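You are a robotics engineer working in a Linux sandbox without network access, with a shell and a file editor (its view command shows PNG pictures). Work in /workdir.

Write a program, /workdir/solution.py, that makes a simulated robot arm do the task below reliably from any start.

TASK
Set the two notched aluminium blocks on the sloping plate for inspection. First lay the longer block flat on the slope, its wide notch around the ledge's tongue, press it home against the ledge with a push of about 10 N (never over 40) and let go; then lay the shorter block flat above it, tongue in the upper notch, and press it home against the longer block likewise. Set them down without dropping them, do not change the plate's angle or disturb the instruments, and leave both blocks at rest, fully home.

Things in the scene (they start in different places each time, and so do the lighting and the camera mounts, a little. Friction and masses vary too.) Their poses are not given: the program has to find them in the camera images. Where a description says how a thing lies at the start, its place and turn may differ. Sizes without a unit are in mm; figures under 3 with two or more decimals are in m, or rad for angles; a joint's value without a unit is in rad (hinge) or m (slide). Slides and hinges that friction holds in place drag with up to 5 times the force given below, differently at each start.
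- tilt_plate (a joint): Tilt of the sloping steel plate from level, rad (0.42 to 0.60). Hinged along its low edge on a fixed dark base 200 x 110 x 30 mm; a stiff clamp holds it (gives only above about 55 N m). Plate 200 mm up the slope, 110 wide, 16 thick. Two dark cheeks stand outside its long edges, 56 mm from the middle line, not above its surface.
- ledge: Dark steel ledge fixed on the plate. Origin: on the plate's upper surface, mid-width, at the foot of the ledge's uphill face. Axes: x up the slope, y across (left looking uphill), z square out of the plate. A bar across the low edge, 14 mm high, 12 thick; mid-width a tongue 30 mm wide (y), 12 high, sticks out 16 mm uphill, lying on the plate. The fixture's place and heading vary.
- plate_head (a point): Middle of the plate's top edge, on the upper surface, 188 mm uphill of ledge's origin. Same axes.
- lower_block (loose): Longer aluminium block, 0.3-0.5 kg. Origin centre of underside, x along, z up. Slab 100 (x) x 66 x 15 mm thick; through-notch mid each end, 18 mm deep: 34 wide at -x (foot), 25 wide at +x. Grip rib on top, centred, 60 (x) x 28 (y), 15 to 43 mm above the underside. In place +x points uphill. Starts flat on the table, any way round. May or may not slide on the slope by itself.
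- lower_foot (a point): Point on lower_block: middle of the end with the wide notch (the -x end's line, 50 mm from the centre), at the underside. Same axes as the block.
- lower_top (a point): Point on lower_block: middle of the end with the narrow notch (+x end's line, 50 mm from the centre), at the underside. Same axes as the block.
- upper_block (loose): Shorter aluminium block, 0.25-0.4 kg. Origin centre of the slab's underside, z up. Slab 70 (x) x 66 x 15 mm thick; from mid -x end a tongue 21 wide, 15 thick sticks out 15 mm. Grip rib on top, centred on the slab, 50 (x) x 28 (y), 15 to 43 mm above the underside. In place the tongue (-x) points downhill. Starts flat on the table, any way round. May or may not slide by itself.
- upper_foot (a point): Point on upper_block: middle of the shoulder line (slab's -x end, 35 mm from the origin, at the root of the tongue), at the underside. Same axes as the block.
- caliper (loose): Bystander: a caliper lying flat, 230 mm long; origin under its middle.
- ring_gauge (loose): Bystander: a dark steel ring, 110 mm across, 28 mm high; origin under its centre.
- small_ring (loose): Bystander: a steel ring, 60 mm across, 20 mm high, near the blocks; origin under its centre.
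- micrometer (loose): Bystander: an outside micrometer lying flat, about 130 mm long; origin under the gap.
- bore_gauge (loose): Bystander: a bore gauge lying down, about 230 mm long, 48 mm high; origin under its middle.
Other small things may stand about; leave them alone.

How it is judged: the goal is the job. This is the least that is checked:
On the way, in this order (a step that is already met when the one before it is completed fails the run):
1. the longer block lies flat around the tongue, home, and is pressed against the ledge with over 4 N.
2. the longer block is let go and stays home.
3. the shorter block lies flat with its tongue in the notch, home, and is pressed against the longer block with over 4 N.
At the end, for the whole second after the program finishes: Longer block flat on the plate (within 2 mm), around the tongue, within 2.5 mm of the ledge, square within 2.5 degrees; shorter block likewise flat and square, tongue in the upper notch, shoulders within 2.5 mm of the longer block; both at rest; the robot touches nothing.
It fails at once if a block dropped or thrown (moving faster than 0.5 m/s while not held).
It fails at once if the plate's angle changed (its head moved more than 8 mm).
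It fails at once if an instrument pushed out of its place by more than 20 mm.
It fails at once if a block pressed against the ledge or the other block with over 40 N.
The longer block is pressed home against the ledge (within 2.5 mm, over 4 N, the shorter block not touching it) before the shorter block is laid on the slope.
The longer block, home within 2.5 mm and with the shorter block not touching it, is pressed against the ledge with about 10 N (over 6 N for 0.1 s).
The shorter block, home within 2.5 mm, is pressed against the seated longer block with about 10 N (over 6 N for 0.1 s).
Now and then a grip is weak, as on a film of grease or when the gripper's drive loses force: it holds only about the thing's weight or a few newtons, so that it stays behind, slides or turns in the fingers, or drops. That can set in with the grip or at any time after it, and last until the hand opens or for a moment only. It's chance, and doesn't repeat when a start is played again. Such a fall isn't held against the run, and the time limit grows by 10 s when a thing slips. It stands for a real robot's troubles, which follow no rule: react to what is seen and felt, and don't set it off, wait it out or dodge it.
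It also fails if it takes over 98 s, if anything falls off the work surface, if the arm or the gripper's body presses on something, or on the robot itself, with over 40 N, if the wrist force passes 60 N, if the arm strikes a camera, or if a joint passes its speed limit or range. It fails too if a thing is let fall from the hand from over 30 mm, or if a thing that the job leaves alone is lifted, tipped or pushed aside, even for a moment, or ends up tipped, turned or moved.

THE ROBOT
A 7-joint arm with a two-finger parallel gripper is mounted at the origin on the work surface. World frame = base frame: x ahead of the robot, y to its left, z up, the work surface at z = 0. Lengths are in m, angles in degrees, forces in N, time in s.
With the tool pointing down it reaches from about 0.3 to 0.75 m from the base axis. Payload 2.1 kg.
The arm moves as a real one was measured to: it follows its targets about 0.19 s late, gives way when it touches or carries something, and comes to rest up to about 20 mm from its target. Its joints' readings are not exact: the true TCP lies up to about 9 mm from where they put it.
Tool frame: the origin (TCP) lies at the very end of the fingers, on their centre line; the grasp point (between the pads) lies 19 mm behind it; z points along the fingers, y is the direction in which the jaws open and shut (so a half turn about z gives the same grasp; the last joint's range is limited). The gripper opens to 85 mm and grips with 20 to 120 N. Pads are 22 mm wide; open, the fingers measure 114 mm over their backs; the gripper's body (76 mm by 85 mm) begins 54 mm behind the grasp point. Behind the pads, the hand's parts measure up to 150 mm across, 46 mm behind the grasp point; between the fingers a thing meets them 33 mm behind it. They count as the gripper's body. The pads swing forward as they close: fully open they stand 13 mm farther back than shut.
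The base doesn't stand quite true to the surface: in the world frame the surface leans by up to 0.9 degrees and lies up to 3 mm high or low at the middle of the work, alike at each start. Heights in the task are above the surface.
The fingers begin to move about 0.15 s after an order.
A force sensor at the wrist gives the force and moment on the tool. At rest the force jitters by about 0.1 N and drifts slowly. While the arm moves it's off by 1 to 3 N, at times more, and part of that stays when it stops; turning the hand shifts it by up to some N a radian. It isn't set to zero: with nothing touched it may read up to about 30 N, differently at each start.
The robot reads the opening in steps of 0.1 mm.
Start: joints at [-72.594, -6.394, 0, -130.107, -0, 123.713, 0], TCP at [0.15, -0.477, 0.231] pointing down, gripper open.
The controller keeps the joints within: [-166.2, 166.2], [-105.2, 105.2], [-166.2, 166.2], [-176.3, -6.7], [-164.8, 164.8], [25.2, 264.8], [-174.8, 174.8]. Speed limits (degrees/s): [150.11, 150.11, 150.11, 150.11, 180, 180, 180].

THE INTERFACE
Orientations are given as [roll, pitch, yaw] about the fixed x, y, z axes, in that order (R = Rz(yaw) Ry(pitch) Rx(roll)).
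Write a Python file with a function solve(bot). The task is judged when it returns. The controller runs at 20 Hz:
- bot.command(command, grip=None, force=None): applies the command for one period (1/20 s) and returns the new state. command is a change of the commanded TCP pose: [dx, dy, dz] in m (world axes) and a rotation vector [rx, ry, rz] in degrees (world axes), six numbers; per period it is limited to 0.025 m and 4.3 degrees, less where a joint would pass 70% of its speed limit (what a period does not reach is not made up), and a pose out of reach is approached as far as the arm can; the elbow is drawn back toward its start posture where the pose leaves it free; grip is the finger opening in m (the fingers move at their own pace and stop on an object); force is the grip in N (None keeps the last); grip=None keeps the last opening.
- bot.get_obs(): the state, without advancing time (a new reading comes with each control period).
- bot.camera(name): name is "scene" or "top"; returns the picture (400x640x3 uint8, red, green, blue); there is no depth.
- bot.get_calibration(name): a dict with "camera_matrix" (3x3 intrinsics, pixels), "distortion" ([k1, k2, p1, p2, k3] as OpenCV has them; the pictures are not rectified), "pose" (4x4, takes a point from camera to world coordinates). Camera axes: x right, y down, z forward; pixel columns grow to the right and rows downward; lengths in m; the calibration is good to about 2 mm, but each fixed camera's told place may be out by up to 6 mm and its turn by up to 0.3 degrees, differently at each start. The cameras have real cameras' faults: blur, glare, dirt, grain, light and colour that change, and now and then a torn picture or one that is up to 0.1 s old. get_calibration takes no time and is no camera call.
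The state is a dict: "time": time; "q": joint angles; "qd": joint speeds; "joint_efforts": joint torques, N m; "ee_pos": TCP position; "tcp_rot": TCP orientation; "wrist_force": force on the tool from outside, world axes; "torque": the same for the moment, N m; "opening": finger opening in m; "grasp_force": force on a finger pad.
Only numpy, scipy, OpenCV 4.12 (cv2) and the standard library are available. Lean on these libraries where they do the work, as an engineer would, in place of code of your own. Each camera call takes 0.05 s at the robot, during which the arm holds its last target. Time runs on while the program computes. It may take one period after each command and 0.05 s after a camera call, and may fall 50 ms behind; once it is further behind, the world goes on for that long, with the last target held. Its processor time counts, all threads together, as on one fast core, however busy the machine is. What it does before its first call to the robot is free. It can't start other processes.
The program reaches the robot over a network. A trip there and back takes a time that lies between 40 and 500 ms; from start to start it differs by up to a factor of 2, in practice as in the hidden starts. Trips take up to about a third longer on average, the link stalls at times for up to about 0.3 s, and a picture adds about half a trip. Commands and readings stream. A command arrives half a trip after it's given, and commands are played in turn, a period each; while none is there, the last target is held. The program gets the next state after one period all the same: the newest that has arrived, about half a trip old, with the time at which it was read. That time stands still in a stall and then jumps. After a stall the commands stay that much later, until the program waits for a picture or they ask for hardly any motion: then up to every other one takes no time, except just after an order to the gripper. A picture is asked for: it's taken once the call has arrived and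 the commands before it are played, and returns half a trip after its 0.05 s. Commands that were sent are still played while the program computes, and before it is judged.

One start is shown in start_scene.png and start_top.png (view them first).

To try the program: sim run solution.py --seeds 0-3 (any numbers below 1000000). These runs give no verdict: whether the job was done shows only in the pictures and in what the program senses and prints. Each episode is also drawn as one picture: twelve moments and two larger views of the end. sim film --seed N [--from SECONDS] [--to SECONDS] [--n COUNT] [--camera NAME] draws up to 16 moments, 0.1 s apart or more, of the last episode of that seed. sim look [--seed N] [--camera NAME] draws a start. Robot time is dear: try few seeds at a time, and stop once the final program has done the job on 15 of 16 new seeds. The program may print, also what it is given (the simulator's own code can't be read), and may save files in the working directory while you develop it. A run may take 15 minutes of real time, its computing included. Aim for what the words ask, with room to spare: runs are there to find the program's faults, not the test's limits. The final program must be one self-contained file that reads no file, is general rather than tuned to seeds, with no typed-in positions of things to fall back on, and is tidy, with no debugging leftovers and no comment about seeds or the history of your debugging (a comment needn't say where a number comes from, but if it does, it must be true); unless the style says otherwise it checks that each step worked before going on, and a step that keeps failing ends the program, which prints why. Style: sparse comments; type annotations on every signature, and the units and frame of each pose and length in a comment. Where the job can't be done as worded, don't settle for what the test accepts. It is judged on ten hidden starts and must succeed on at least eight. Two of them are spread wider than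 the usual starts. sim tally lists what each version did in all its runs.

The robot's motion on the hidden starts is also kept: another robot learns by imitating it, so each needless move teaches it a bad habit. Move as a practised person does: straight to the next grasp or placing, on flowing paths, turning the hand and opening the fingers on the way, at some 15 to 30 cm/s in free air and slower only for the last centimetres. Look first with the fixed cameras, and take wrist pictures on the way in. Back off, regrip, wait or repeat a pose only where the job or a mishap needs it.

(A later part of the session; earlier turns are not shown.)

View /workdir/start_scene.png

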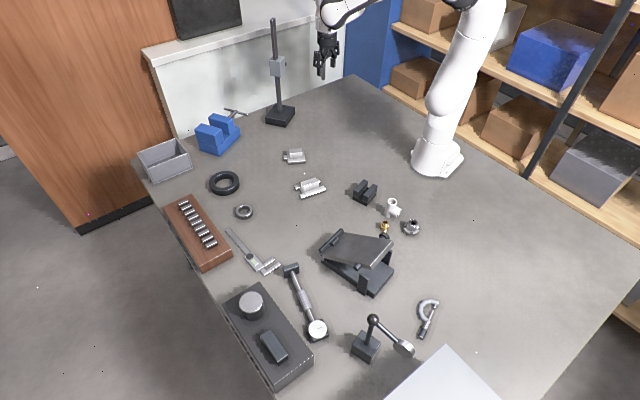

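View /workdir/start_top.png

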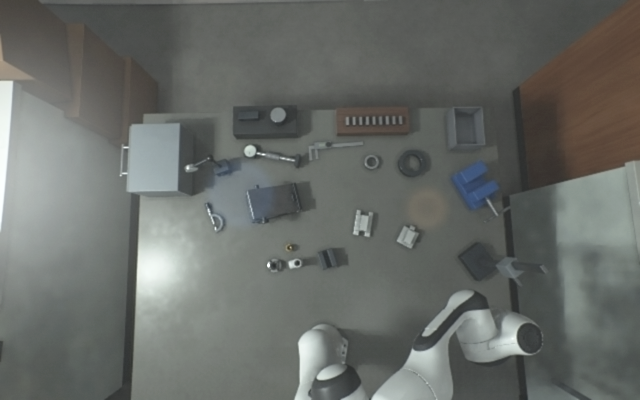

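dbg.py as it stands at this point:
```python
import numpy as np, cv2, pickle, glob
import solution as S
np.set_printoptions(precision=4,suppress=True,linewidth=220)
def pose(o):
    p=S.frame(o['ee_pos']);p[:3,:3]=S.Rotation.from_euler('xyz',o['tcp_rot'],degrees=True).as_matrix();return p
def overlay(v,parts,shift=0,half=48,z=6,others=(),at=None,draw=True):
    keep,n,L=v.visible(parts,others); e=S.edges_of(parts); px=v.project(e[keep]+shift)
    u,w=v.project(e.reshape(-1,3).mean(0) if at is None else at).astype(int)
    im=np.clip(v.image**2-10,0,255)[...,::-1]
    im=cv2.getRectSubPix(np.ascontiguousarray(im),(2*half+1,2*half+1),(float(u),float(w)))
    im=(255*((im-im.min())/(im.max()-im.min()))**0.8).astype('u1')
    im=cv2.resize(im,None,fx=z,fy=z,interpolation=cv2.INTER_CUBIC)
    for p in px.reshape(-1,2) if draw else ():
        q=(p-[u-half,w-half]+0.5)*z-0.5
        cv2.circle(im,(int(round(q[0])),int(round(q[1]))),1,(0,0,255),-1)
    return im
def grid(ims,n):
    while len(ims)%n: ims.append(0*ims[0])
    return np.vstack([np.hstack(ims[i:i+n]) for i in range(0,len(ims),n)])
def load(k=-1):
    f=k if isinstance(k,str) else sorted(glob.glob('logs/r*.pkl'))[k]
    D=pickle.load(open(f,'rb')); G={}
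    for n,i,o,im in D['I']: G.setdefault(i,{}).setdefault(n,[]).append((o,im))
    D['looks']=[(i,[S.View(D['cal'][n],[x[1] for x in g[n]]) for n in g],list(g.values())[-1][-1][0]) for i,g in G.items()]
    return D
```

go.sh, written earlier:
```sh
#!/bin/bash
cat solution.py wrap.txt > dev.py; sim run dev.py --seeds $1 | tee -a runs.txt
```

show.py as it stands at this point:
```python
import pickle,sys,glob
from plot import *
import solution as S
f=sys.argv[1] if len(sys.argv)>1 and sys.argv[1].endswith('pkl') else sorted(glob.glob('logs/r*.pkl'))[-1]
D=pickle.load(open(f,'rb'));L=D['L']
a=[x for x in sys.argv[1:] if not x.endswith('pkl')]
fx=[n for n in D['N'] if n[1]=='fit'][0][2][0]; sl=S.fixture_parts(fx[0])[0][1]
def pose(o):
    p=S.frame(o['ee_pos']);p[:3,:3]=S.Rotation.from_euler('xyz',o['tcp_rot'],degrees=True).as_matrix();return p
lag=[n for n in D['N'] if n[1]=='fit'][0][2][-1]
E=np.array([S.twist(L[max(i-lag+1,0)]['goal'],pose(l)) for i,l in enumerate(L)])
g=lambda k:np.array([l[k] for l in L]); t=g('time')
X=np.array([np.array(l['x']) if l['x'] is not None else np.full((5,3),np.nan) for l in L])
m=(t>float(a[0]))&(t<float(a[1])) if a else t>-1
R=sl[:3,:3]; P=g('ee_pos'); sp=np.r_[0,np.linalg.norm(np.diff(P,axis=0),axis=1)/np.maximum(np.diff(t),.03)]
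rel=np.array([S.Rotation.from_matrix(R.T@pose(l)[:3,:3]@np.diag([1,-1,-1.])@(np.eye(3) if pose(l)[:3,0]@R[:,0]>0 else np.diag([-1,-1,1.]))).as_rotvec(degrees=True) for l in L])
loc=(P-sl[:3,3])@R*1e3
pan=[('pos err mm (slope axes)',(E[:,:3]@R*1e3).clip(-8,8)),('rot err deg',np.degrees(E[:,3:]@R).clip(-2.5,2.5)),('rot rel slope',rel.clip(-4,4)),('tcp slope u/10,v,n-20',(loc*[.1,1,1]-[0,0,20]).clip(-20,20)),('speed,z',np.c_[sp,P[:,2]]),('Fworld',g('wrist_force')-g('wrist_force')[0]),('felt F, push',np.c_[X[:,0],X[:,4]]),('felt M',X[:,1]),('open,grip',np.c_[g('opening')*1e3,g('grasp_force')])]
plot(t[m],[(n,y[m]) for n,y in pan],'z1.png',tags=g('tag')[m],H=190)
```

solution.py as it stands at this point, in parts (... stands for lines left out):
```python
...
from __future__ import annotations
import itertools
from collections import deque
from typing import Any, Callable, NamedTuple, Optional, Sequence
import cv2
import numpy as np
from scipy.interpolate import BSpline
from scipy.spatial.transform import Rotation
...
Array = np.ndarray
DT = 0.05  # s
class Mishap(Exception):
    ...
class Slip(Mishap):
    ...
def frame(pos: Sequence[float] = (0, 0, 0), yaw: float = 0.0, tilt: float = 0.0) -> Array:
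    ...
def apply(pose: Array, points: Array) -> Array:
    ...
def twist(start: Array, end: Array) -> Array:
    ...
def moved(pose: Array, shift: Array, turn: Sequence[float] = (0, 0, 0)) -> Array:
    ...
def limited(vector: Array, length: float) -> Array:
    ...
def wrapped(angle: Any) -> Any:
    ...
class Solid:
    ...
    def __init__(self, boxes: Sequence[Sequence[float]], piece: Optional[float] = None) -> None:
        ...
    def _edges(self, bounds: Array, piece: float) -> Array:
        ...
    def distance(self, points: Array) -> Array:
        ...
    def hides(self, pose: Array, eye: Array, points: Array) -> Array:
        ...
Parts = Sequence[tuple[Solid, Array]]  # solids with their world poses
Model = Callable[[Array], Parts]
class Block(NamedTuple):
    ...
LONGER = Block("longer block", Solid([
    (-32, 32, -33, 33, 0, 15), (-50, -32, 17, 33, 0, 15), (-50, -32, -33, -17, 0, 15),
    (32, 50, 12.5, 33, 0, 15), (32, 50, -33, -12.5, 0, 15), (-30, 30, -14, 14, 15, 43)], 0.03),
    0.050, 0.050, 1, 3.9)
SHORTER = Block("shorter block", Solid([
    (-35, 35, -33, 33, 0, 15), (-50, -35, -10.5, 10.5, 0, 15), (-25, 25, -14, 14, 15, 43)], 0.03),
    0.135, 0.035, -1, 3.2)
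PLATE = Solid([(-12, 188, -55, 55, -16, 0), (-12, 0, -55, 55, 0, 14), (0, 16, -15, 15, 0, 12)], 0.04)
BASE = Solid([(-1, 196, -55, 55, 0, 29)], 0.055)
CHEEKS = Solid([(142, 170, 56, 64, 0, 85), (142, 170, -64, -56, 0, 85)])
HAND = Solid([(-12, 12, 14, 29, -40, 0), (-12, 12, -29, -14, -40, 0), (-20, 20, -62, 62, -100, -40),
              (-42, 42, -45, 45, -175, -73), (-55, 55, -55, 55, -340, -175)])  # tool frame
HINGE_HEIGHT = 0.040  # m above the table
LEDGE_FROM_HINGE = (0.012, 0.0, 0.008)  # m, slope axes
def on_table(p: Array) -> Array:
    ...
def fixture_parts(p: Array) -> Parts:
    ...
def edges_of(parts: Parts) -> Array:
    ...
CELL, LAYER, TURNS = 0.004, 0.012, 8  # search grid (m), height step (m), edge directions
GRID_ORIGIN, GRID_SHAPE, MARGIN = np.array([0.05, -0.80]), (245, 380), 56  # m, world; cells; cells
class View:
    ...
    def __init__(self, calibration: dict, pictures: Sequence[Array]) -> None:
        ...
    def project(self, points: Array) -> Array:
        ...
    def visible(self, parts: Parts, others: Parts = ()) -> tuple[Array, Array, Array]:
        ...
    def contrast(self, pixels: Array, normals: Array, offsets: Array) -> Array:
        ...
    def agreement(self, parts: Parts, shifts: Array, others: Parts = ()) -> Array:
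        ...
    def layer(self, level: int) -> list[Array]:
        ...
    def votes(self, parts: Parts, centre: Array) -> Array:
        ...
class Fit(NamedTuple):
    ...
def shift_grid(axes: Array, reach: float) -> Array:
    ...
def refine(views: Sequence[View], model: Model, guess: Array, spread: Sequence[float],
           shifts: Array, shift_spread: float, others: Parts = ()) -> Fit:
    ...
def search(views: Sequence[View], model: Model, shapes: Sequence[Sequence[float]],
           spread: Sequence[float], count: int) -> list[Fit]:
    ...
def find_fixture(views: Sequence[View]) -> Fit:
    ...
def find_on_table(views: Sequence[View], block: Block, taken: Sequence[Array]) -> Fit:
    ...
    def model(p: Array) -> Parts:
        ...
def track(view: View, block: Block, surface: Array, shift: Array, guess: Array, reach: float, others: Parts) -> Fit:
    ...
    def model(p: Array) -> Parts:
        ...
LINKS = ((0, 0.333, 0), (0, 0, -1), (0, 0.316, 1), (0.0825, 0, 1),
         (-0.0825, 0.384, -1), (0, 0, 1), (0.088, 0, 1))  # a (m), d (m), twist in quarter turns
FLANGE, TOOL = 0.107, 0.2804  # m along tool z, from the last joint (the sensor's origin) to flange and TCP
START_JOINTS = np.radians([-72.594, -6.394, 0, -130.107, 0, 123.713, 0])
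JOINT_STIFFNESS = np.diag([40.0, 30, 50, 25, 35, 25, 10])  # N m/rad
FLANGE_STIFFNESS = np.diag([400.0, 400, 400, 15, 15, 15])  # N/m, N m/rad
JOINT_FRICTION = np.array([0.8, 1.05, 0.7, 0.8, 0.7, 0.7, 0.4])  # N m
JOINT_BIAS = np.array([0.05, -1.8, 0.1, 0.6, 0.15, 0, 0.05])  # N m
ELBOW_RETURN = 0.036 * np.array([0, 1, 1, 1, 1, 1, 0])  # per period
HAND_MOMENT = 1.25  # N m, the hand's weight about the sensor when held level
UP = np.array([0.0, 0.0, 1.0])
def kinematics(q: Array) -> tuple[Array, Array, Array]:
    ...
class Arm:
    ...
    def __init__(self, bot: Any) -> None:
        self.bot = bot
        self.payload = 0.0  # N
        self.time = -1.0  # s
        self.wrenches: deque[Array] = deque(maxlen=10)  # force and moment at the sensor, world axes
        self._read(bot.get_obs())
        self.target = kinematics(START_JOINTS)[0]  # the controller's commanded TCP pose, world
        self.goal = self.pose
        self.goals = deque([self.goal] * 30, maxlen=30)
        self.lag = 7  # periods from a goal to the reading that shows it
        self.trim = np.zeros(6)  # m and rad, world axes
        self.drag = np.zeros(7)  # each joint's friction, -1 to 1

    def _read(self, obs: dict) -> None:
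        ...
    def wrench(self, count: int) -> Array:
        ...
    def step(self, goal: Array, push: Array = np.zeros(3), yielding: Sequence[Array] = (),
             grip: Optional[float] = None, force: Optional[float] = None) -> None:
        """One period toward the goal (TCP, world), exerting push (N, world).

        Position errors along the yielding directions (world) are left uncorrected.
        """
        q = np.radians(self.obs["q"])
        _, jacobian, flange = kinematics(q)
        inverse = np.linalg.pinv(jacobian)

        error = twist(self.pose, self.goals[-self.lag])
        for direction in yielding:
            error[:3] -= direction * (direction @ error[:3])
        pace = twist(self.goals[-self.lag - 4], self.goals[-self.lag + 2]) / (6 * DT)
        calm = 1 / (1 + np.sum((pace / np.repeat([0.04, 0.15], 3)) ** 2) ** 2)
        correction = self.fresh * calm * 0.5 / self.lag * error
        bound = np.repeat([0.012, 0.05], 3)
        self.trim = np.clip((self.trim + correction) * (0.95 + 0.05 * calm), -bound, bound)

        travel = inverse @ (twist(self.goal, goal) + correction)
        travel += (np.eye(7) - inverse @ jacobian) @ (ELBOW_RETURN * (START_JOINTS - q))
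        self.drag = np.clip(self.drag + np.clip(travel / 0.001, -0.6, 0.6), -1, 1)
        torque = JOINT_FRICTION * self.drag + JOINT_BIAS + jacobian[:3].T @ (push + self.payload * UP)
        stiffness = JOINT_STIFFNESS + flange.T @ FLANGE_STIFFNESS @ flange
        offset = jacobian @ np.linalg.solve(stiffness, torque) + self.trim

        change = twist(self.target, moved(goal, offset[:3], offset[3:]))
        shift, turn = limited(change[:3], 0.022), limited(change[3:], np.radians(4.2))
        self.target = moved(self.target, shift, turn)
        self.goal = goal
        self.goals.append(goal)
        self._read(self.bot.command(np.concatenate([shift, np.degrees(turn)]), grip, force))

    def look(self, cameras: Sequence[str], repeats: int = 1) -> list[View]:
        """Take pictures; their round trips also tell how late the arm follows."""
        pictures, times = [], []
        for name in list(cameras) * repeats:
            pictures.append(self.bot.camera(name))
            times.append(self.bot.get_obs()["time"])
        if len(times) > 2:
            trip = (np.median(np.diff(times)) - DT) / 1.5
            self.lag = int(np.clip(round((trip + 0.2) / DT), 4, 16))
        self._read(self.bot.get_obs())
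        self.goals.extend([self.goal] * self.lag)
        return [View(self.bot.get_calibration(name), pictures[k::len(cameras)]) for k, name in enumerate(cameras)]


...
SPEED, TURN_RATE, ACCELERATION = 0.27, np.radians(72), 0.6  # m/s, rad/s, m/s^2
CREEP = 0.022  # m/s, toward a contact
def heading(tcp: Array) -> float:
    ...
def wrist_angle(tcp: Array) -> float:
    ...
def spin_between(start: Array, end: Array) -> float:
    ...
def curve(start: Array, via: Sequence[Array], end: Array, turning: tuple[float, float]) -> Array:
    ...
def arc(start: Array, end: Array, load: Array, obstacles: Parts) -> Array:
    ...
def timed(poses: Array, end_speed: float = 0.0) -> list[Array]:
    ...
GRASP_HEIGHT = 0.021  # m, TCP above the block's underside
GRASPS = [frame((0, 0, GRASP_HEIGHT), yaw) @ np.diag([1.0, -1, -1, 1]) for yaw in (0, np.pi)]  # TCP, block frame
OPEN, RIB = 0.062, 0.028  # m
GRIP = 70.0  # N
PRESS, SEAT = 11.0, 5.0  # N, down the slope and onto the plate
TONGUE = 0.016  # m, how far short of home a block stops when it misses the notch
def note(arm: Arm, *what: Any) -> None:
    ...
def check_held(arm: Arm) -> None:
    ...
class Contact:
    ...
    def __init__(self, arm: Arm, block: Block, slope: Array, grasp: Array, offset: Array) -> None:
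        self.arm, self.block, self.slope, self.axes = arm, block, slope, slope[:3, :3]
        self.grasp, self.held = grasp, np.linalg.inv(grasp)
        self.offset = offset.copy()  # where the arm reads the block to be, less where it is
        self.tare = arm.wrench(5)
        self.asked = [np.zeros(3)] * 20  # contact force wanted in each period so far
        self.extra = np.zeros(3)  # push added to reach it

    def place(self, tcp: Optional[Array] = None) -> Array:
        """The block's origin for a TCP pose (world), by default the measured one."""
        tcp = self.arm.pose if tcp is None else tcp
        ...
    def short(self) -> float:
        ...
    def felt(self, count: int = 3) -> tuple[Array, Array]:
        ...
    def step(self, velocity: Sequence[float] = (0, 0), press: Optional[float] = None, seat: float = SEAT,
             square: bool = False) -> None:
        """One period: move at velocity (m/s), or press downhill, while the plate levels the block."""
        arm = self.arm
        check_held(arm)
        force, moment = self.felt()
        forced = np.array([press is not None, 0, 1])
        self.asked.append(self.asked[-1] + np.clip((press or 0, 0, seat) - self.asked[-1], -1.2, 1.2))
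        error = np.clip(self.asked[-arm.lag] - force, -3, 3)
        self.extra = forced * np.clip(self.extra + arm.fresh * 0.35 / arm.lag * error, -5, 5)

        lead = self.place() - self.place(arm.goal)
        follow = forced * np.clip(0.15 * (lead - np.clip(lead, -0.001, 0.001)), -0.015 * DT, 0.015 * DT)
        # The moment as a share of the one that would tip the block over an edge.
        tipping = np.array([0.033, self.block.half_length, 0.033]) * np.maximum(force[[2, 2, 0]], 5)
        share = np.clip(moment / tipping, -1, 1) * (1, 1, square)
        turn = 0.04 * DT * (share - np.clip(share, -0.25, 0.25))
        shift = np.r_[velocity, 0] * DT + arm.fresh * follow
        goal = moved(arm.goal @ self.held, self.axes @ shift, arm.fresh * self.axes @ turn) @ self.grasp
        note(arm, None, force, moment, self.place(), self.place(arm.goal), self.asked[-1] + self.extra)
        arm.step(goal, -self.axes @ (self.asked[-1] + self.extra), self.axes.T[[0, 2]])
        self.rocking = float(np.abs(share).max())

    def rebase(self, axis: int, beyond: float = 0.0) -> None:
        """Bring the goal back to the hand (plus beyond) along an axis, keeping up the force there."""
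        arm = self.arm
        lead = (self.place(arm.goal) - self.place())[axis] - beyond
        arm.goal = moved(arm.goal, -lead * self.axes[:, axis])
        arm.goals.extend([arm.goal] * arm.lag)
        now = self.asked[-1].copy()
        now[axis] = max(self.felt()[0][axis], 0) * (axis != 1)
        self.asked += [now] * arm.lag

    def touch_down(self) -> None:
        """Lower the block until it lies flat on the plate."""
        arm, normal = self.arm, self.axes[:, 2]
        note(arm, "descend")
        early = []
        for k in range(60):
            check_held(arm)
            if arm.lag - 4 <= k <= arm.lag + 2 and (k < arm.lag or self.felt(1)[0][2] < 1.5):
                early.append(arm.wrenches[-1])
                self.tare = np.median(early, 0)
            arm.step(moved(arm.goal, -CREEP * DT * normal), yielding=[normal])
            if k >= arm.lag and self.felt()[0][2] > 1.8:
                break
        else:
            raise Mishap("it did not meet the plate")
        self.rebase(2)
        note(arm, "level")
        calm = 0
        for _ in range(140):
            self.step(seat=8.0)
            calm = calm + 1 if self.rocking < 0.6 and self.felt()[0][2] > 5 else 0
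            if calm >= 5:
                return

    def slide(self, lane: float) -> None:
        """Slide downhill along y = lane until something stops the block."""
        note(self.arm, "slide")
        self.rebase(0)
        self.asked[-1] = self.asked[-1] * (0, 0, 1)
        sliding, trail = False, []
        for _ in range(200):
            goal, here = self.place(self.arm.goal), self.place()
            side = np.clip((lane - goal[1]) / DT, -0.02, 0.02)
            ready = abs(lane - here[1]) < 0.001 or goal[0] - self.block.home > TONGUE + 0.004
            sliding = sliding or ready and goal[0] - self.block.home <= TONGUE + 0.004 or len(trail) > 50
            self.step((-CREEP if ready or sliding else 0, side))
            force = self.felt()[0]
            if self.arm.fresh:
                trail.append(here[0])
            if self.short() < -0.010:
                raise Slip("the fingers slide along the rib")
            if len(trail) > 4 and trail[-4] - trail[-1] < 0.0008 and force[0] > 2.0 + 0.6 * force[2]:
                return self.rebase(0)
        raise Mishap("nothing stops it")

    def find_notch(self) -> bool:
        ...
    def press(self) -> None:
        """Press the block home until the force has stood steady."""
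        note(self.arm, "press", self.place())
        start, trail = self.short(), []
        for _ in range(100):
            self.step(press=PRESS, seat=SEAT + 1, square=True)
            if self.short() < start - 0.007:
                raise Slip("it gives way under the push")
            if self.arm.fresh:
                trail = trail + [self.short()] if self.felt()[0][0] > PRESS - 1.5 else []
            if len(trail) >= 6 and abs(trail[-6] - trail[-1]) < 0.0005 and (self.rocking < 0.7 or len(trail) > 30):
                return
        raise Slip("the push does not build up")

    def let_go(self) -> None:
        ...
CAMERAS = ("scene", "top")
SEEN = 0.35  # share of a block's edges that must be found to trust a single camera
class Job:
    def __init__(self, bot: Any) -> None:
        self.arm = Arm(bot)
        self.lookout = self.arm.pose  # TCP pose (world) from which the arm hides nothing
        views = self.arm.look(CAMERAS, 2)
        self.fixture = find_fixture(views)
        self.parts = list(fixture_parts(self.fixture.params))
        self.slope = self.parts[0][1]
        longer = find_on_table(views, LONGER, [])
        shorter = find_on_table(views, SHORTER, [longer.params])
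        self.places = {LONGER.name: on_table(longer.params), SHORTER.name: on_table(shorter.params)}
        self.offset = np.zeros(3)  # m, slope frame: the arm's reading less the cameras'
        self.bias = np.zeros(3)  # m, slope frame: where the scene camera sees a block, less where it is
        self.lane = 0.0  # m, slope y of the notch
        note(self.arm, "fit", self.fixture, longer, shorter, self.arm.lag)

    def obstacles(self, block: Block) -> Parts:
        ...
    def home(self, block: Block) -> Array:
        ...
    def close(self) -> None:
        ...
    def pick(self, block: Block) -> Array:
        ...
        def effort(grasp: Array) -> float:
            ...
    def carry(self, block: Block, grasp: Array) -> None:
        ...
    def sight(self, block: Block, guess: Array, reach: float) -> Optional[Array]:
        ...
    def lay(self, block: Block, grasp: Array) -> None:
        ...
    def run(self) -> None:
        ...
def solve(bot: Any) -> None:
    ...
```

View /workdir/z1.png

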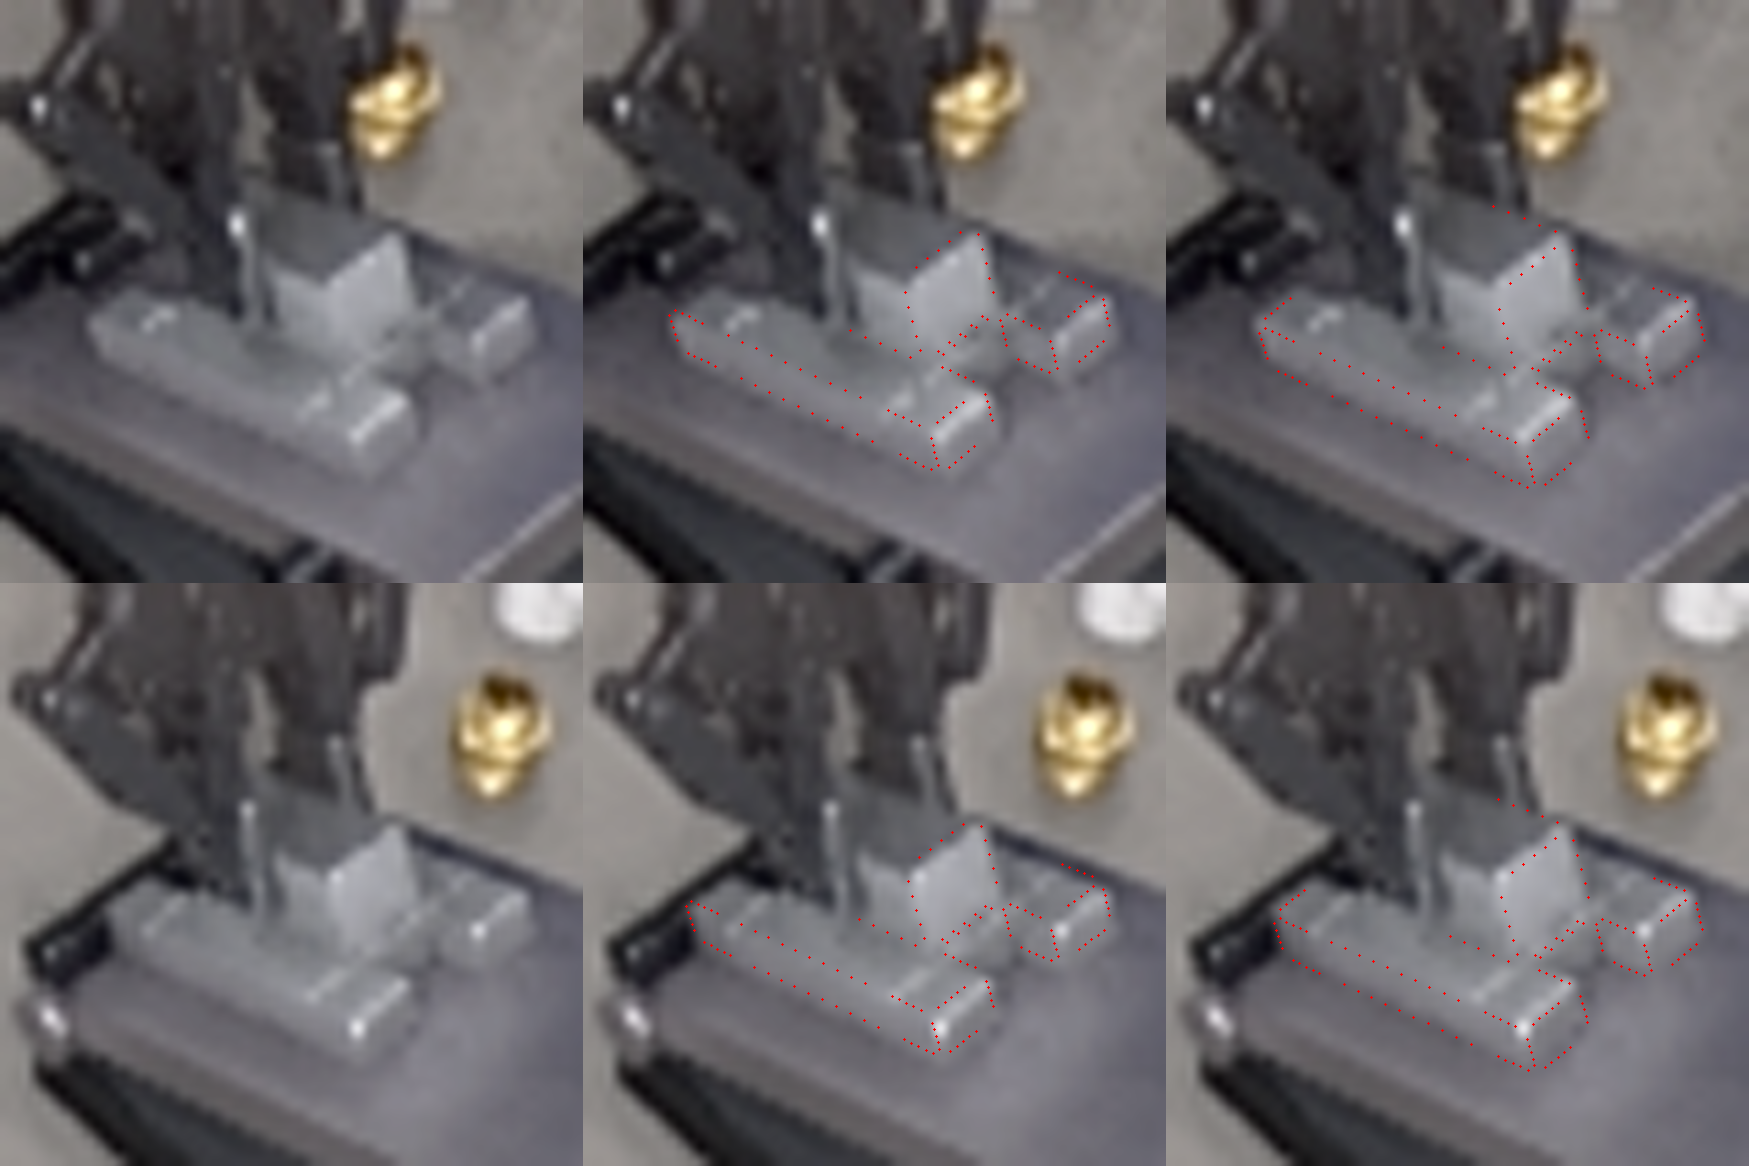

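```bash
cd /workdir; python3 - <<'E'
s=open('solution.py').read()
def rep(a,b):
    global s
    assert s.count(a)==1,a
    s=s.replace(a,b)
rep("(trip + 0.2) / DT","(trip + 0.24) / DT")
rep("        self.drag = np.zeros(7)  # each","        self.unsettled = 0  # periods for which the readings still show an abandoned goal\n        self.drag = np.zeros(7)  # each")
rep("        correction = self.fresh * calm * 0.5 / self.lag * error\n","        self.unsettled -= 1\n        correction = (self.fresh and self.unsettled < 0) * calm * 0.45 / self.lag * error\n")
rep("        arm.goals.extend([arm.goal] * arm.lag)\n        now","        arm.unsettled = arm.lag\n        now")
rep("        self.extra = np.zeros(3)  # push added to reach it\n","""        self.extra = np.zeros(3)  # push added to reach it
        self.rates = np.array([0.025, 0.04, 0.025])  # rad/s at which the hand gives way to a tipping block
        self.leaning = np.zeros(3)  # about each axis, the way it last tipped
        self.tipping = np.zeros(3)  # about each axis, the moment as a share of the one that tips it
""")
rep("""        # The moment as a share of the one that would tip the block over an edge.
        tipping = np.array([0.033, self.block.half_length, 0.033]) * np.maximum(force[[2, 2, 0]], 5)
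        share = np.clip(moment / tipping, -1, 1) * (1, 1, square)
        turn = 0.04 * DT * (share - np.clip(share, -0.25, 0.25))
""","""        limits = np.array([0.033, self.block.half_length, 0.033]) * np.maximum(force[[2, 2, 0]], 5)
        self.tipping = np.clip(moment / limits, -1, 1) * (1, 1, square)
        excess = self.tipping - np.clip(self.tipping, -0.3, 0.3)
        self.rates = np.where(excess * self.leaning < 0, np.maximum(self.rates / 3, 0.008), self.rates)
        self.leaning = np.where(excess != 0, np.sign(excess), self.leaning)
        turn = self.rates * DT * excess
""")
rep("        self.rocking = float(np.abs(share).max())\n","")
rep("""        calm = 0
        for _ in range(140):
            self.step(seat=8.0)
            calm = calm + 1 if self.rocking < 0.6 and self.felt()[0][2] > 5 else 0
            if calm >= 5:
                return
""","""        calm = 0
        for k in range(160):
            self.step(seat=8.0)
            calm = calm + 1 if abs(self.tipping[1]) < 0.55 or self.rates[1] < 0.04 else 0
            if calm >= 4 and k >= arm.lag and self.felt()[0][2] > 5:
                self.rates = np.minimum(self.rates, 0.025)
                return
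            if k > 30 and not calm:
                self.rates[1] = 0.15
        raise Mishap("it does not come to lie flat")
""")
i=s.index("        sliding, trail = False, []"); j=s.index('        raise Mishap("nothing stops it")')
s=s[:i]+'''        lined_up, trail, drags = False, [], []
        for k in range(200):
            goal, here = self.place(arm.goal), self.place()
            lined_up = lined_up or abs(lane - here[1]) < 0.001 and abs(lane - goal[1]) < 1e-4 or k > 40
            go = lined_up or goal[0] - self.block.home > TONGUE + 0.005
            self.step((-CREEP * go, np.clip((lane - goal[1]) / DT, -0.02, 0.02)))
            if self.short() < -0.012:
                raise Slip("the fingers slide along the rib")
            if not arm.fresh:
                continue
            force = self.felt()[0]
            trail.append((self.short(), arm.trim))
            still = [trim for x, trim in trail if x < self.short() + 0.0005]
            if len(still) < min(4, len(trail)):
                drags.append(force[0])
            friction = np.median(drags[-12:]) if len(drags) > 6 else 0.65 * force[2]
            if len(still) >= 4 and force[0] > max(friction, 0.5) + 2.0:
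                arm.trim = still[0]
                return self.rebase(0)
'''+s[j:]
rep('''        note(self.arm, "slide")
''','''        arm = self.arm
        note(self.arm, "slide")
''')
rep("(self.rocking < 0.7 or len(trail) > 30)","(np.abs(self.tipping[1:]).max() < 0.7 or len(trail) > 30)")
rep("        self.bias = np.zeros(3)  #","        self.bias = np.array([-0.004, 0.002, 0])  #")
open('solution.py','w').write(s)
E
./go.sh 0-2
```

```text
seed 0: ran (42.48 s, 1.18 s of it while the program computed)
  peaks (forces smoothed over 0.04 s; joint_speed as a share of its limit): {'wrist_N': 10.54, 'joint_speed': 0.46}
  printed:
    2.2 fit (array([0.4975, 0.1763, 1.1742, 0.5992]), array([0.61, 0.5 ])) (array([ 0.5259, -0.0698,  0.1741]), array([0.68, 0.8 ])) (array([ 0.5992, -0.364 ,  4.3392]), array([0.78, 0.71])) 8
    11.9 seen (array([ 0.0856,  0.0049, -0.0142]), array([0.69])) [0.0816 0.0002 0.0043]
    14.3 press [ 0.0524 -0.0005  0.0006]
    16.7 seen (array([ 0.0468,  0.0029, -0.0097]), array([0.61])) [ 0.0515 -0.0002  0.0005]
    20.0 walls [ 0.0009 -0.0036] -0.0013842000494780973
    34.1 seen (array([ 0.1875, -0.0022, -0.0115]), array([0.6])) [ 0.1737 -0.0033 -0.0004]
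    37.3 press [ 0.1413 -0.0029  0.0011]
    38.5 seen (array([0.1328, 0.0005, 0.0055]), array([0.56])) [ 0.1407 -0.0026  0.0009]
    logs/r17992173870.pkl
seed 1: ran (40.32 s, 1.38 s of it while the program computed)
  peaks (forces smoothed over 0.04 s; joint_speed as a share of its limit): {'wrist_N': 10.67, 'joint_speed': 0.42}
  printed:
    2.2 fit (array([0.6427, 0.0531, 1.9251, 0.5157]), array([0.66, 0.57])) (array([ 0.5383, -0.241 ,  6.0618]), array([0.6 , 0.68])) (array([ 0.5854, -0.078 ,  0.4367]), array([0.73, 0.74])) 7
    12.3 seen (array([ 0.0944,  0.0004, -0.0072]), array([0.69])) [ 0.0808 -0.0003  0.0053]
    14.2 feel [0.0687 0.002  0.0014]
    14.5 feel2 -0.024327093148321734
    15.0 in [ 0.0658 -0.0017  0.0014]
    16.2 press [ 0.0528 -0.001   0.0019]
    17.8 seen (array([0.0473, 0.0024, 0.0017]), array([0.71])) [ 0.052 -0.001  0.002]
    21.3 walls [ 0.0007 -0.004 ] -0.001675807219968851
    32.7 seen (array([ 0.179 , -0.0028, -0.0133]), array([0.66])) [ 0.1815 -0.0046 -0.0038]
    35.3 press [ 0.1401 -0.003   0.0016]
    36.5 seen (array([ 0.1339, -0.0013,  0.0021]), array([0.63])) [ 0.1392 -0.0031  0.0014]
    logs/r17992173833.pkl
seed 2: ran (38.56 s, 0.96 s of it while the program computed)
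  peaks (forces smoothed over 0.04 s; joint_speed as a share of its limit): {'wrist_N': 11.25, 'joint_speed': 0.53}
  printed:
    1.9 fit (array([0.4983, 0.1109, 1.2397, 0.5561]), array([0.65, 0.54])) (array([ 0.5651, -0.1923,  0.2687]), array([0.79, 0.78])) (array([ 0.569 , -0.0432,  0.2802]), array([0.86, 0.76])) 8
    11.5 seen (array([ 0.0825,  0.002 , -0.0123]), array([0.77])) [ 0.0816 -0.0002  0.0041]
    13.1 feel [0.0677 0.0003 0.0002]
    13.3 feel2 -0.012193396889670183
    13.4 in [ 0.0581 -0.0001  0.0005]
    14.3 press [ 0.0521 -0.0007  0.0006]
    16.4 seen (array([0.0465, 0.0023, 0.0017]), array([0.79])) [ 0.0513 -0.0005  0.0007]
    20.0 walls [ 0.0013 -0.0032] -0.000978538070160611
    31.0 seen (array([ 0.1712, -0.0008, -0.011 ]), array([0.6])) [ 0.1712 -0.0036 -0.0022]
    33.5 press [ 0.1386 -0.0015  0.0005]
    34.6 seen (array([0.1328, 0.0018, 0.0014]), array([0.75])) [ 0.1378 -0.0009  0.0006]
    logs/r17992173810.pkl
seed 0 drawn, picture: /workdir/pics/film_16_0.png
seed 1 drawn, picture: /workdir/pics/film_16_1.png
seed 2 drawn, picture: /workdir/pics/film_16_2.png
3 run
```

```bash
cd /workdir; python3 show.py logs/r17992173833.pkl 8 39; cat > ends.py <<'E'
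from dbg import *
import sys
ims=[]
for f in sorted(glob.glob('logs/r*.pkl'))[-int(sys.argv[1]):]:
    D=load(f); fx=S.Fit(*D['N'][0][2][0]); parts=S.fixture_parts(fx.params); sl=parts[0][1]
    im=overlay(D['looks'][-1][1][0],parts,0,half=38,z=6,at=S.apply(sl,np.array([.09,0,.02])),draw=0); cv2.putText(im,f[-10:-4],(5,20),0,.6,(0,0,255),2); ims.append(im)
cv2.imwrite('z2.png',grid(ims,4))
E
python3 ends.py 3
```

View /workdir/z1.png

View /workdir/z2.png

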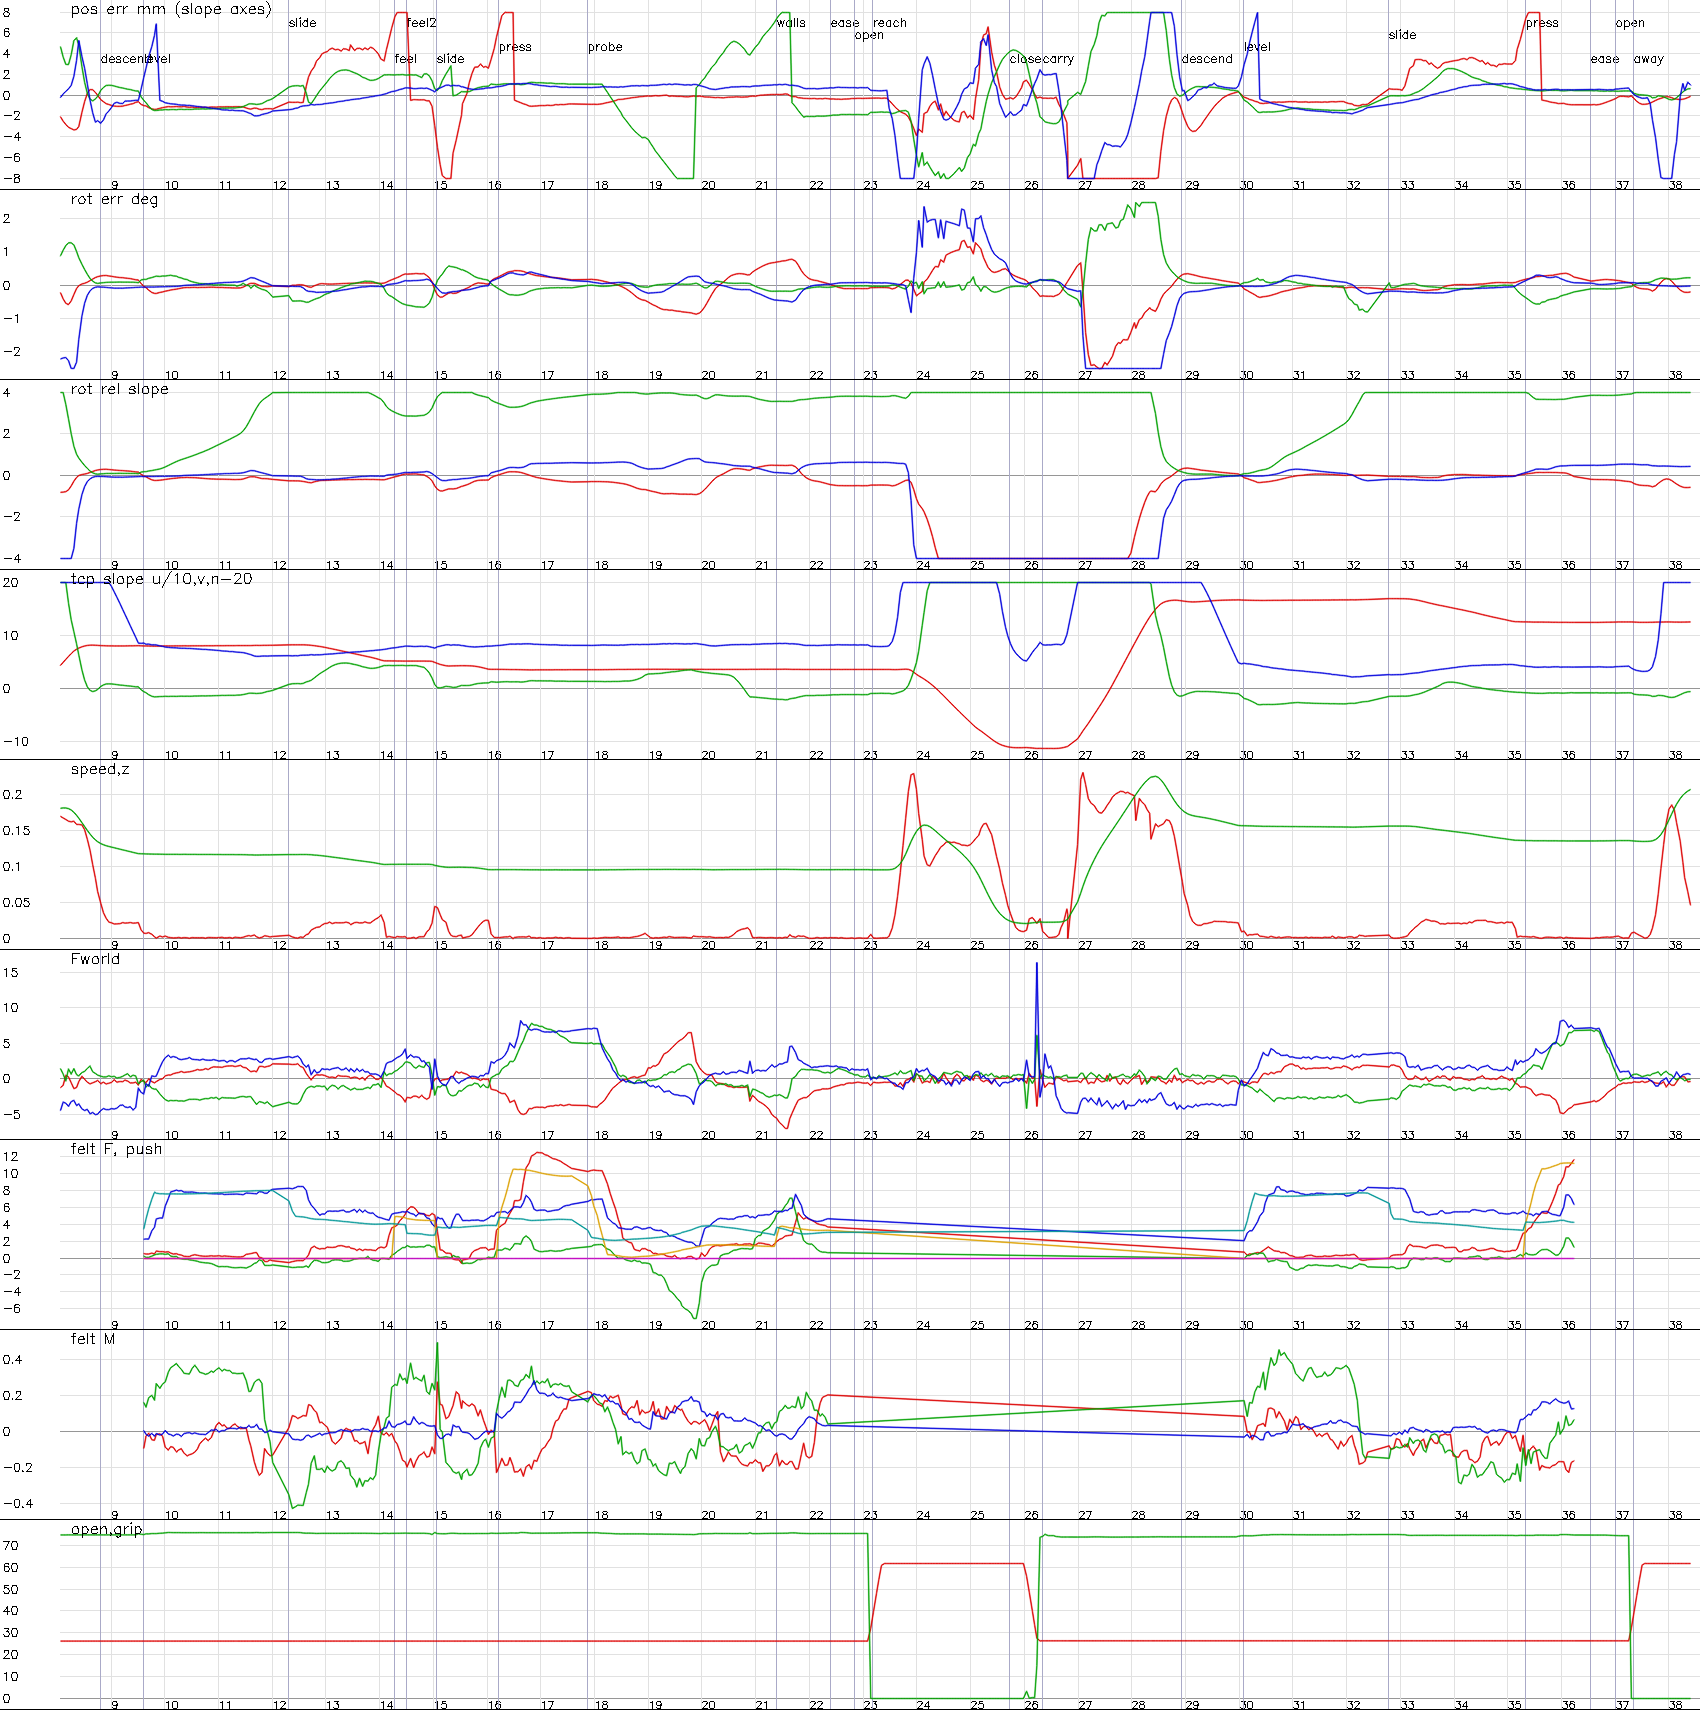

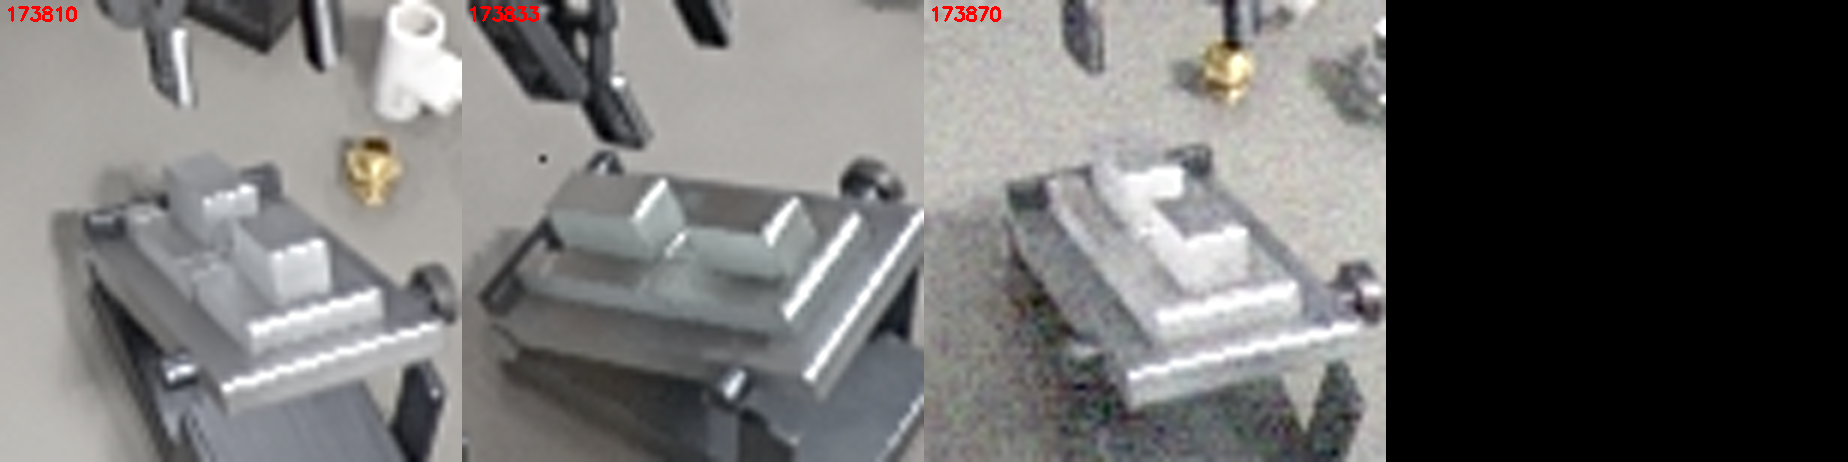

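```bash
cd /workdir; cat > tab.py <<'E'
from dbg import *
import sys
def truth(D):
    fx=S.Fit(*D['N'][0][2][0]); sl=S.fixture_parts(fx.params)[0][1]; R=sl[:3,:3]; L=D['L']; out=[]
    starts=[n[0] for n in D['N'] if n[1]=='carry']+[len(L)]
    for a,b in zip(starts,starts[1:]):
        seg=L[a:b]; g=pose(L[a-1])
        def rel(l):
            P=pose(l)[:3,:3]@np.diag([1,-1,-1.]); sg=1 if P[:,0]@R[:,0]>0 else -1
            return S.Rotation.from_matrix(R.T@P@np.diag([sg,sg,1.])).as_rotvec(degrees=True),sg
        sld=[l for l in seg if l['tag']=='slide']; pr=[l for l in seg if l['tag']=='press']
        if not pr: continue
        loc=np.array([(l['ee_pos']-sl[:3,3])@R for l in sld]); k=np.polyfit(loc[:,0],loc[:,2],1)[0]
        r=np.mean([rel(l)[0] for l in sld[len(sld)//2:]],0); r[2]=rel(pr[-1])[0][2]
        sg=rel(pr[-1])[1]
        out.append(dict(dtilt=np.degrees(k),rot=r,sg=sg,home=(pr[-1]['ee_pos']-sl[:3,3])@R*1e3,grasp=g,gyaw=np.degrees(S.heading(g)),lean=np.degrees(np.cross(g[:3,2],S.UP))[:2]))
    return fx,out
if __name__=='__main__':
  for f in sorted(glob.glob('logs/r*.pkl'))[-int(sys.argv[1]):]:
    fx,o=truth(load(f)); print(f[-10:-4],fx.params,(fx.shifts*1e3).round(1).ravel())
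    for x in o: print('   dtilt %.1f'%x['dtilt'],'rot',x['rot'].round(1),'home',x['home'].round(1),x['sg'],'grasp',x['grasp'][:3,3].round(4),'yaw %.0f'%x['gyaw'],x['lean'].round(1))
E
python3 tab.py 4
```

```text
171952 [0.5078 0.1313 1.6502 0.4344] [-0.9  1.7 -1.8  0.9 -1.8 -2.8]
   dtilt -0.0 rot [-1.1 -0.4  0.1] home [41.7  0.8 24.9] -1 grasp [ 0.5477 -0.0594  0.0209] yaw 50 [-0.1  0. ]
   dtilt 0.3 rot [-1.2 -0.1 -0.1] home [133.1  -1.3  28.8] -1 grasp [ 0.4688 -0.3711  0.0218] yaw -73 [-0.1 -0.2]
173810 [0.4983 0.1109 1.2397 0.5561] [-4.2  5.2 -4.3  4.1 -5.2  0.5]
   dtilt -1.1 rot [-0.2  2.5  0.6] home [47.5 -0.4 26. ] 1 grasp [ 0.5645 -0.194   0.0219] yaw 15 [-0.2 -0.1]
   dtilt -0.7 rot [-0.3  2.1  0.5] home [131.2  -0.8  23.8] 1 grasp [ 0.5707 -0.0444  0.0225] yaw 16 [-0.1 -0.3]
173833 [0.6427 0.0531 1.9251 0.5157] [ 5.  -3.3 -1.  -5.1  3.2 -4.1]
   dtilt -2.5 rot [-0.4  3.9  0.6] home [36.4  1.5 28.2] 1 grasp [ 0.5379 -0.2428  0.0212] yaw -13 [-0.1  0.1]
   dtilt -2.5 rot [0.  5.  0.5] home [125.2  -0.7  24.1] 1 grasp [ 0.5878 -0.0786  0.0231] yaw 25 [-0.  -0.4]
173870 [0.4975 0.1763 1.1742 0.5992] [-3.8 -0.7  6.   3.9  0.8  0.2]
   dtilt -0.8 rot [-0.1  2.7  0.8] home [44.7 -2.8 25.9] 1 grasp [ 0.5262 -0.0717  0.0221] yaw 10 [-0.2 -0.1]
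   dtilt -1.6 rot [-0.9  3.5  1. ] home [117.7  -4.9  26.2] -1 grasp [ 0.6003 -0.3629  0.0235] yaw 69 [-0.1 -0.4]
```

```bash
cd /workdir; cat > t5.py <<'E'
from dbg import *
from tab import truth
import sys,copy
Ds=[load(f) for f in sorted(glob.glob('logs/r*.pkl'))[1:]]
T=[]
for D in Ds:
    fx,o=truth(D); T.append((D['looks'][0][1],fx,fx.params[3]+np.radians(np.mean([x['dtilt'] for x in o]))))
def inset(sol,r):
    sol=copy.deepcopy(sol); E=sol.edges
    for e in E:
        ax=np.abs(e[4]-e[0]).argmax(); ac=[(ax+1)%3,(ax+2)%3]; sg=np.array([(1,1),(1,-1),(-1,1),(-1,-1)])
        p=np.tile(e[2],(4,1)); p[:,ac]+=1e-4*sg; ins=sol.distance(p)==0
        if ins.sum()==1: e[:,ac]+=r*sg[ins][0]
    sol.lo=sol.lo+r; sol.hi=sol.hi-r
    return sol
P0,B0=S.PLATE,S.BASE
if __name__=='__main__':
  for r in (0,.0005,.001):
    S.PLATE,S.BASE=inset(P0,r),inset(B0,r)
    for V,fx,tt in T:
        o=[]
        for dt in np.arange(-.06,.061,.02):
            g=fx.params.copy();g[3]=tt+dt; grid_=S.shift_grid(np.eye(3),.012)
            sh=np.array([grid_[v.agreement(S.fixture_parts(g),grid_).argmax()] for v in V])
            f=S.refine(V,S.fixture_parts,g,(.03,.03,.1,.08),sh,.005); o.append('%5.1f(%.2f)'%(np.degrees(f.params[3]-tt),f.scores.sum()))
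        print(r,*o)
E
OMP_NUM_THREADS=1 python3 t5.py
```

```text
0  -0.2(1.29)  -0.1(1.29)  -0.1(1.29)  -0.1(1.29)  -0.1(1.29)  -0.1(1.29)  -0.1(1.28)
0  -2.3(1.10)  -3.5(1.11)  -0.9(1.05)   0.9(1.19)   0.9(1.19)   0.9(1.19)   0.9(1.19)
0   0.5(1.23)  -0.5(1.19)  -0.5(1.19)   1.0(1.23)   1.3(1.22)   2.2(1.22)   2.2(1.22)
0  -3.0(0.94)  -2.1(0.93)  -0.5(1.06)   1.1(1.12)   1.2(1.10)   1.2(1.10)   1.2(1.10)
0.0005  -2.9(1.10)  -0.2(1.30)  -0.1(1.30)  -0.1(1.30)  -0.1(1.30)  -0.1(1.30)  -0.1(1.30)
0.0005  -3.4(1.14)  -3.4(1.14)  -0.8(1.07)   0.9(1.19)   1.0(1.18)   1.0(1.18)   1.0(1.18)
0.0005  -0.7(1.19)  -0.7(1.19)  -0.7(1.18)   1.1(1.20)   1.1(1.20)   3.0(1.21)   3.0(1.21)
0.0005  -3.0(0.96)  -2.8(0.96)   1.3(1.08)   1.3(1.07)   1.4(1.06)   1.4(1.06)   3.9(1.01)
0.001  -3.0(1.10)  -0.3(1.28)  -0.2(1.28)  -0.2(1.28)  -0.2(1.28)  -0.2(1.28)   1.7(1.13)
0.001  -3.3(1.15)  -3.3(1.15)  -1.4(1.15)   1.2(1.18)   1.2(1.19)   1.2(1.18)   1.3(1.19)
0.001  -0.9(1.15)  -0.9(1.16)  -0.8(1.16)   1.3(1.20)   1.3(1.20)   3.2(1.19)   3.2(1.19)
0.001  -3.1(0.97)  -1.7(0.95)  -1.6(0.95)   1.6(1.01)   1.7(1.00)   1.6(1.01)   1.8(0.99)
```

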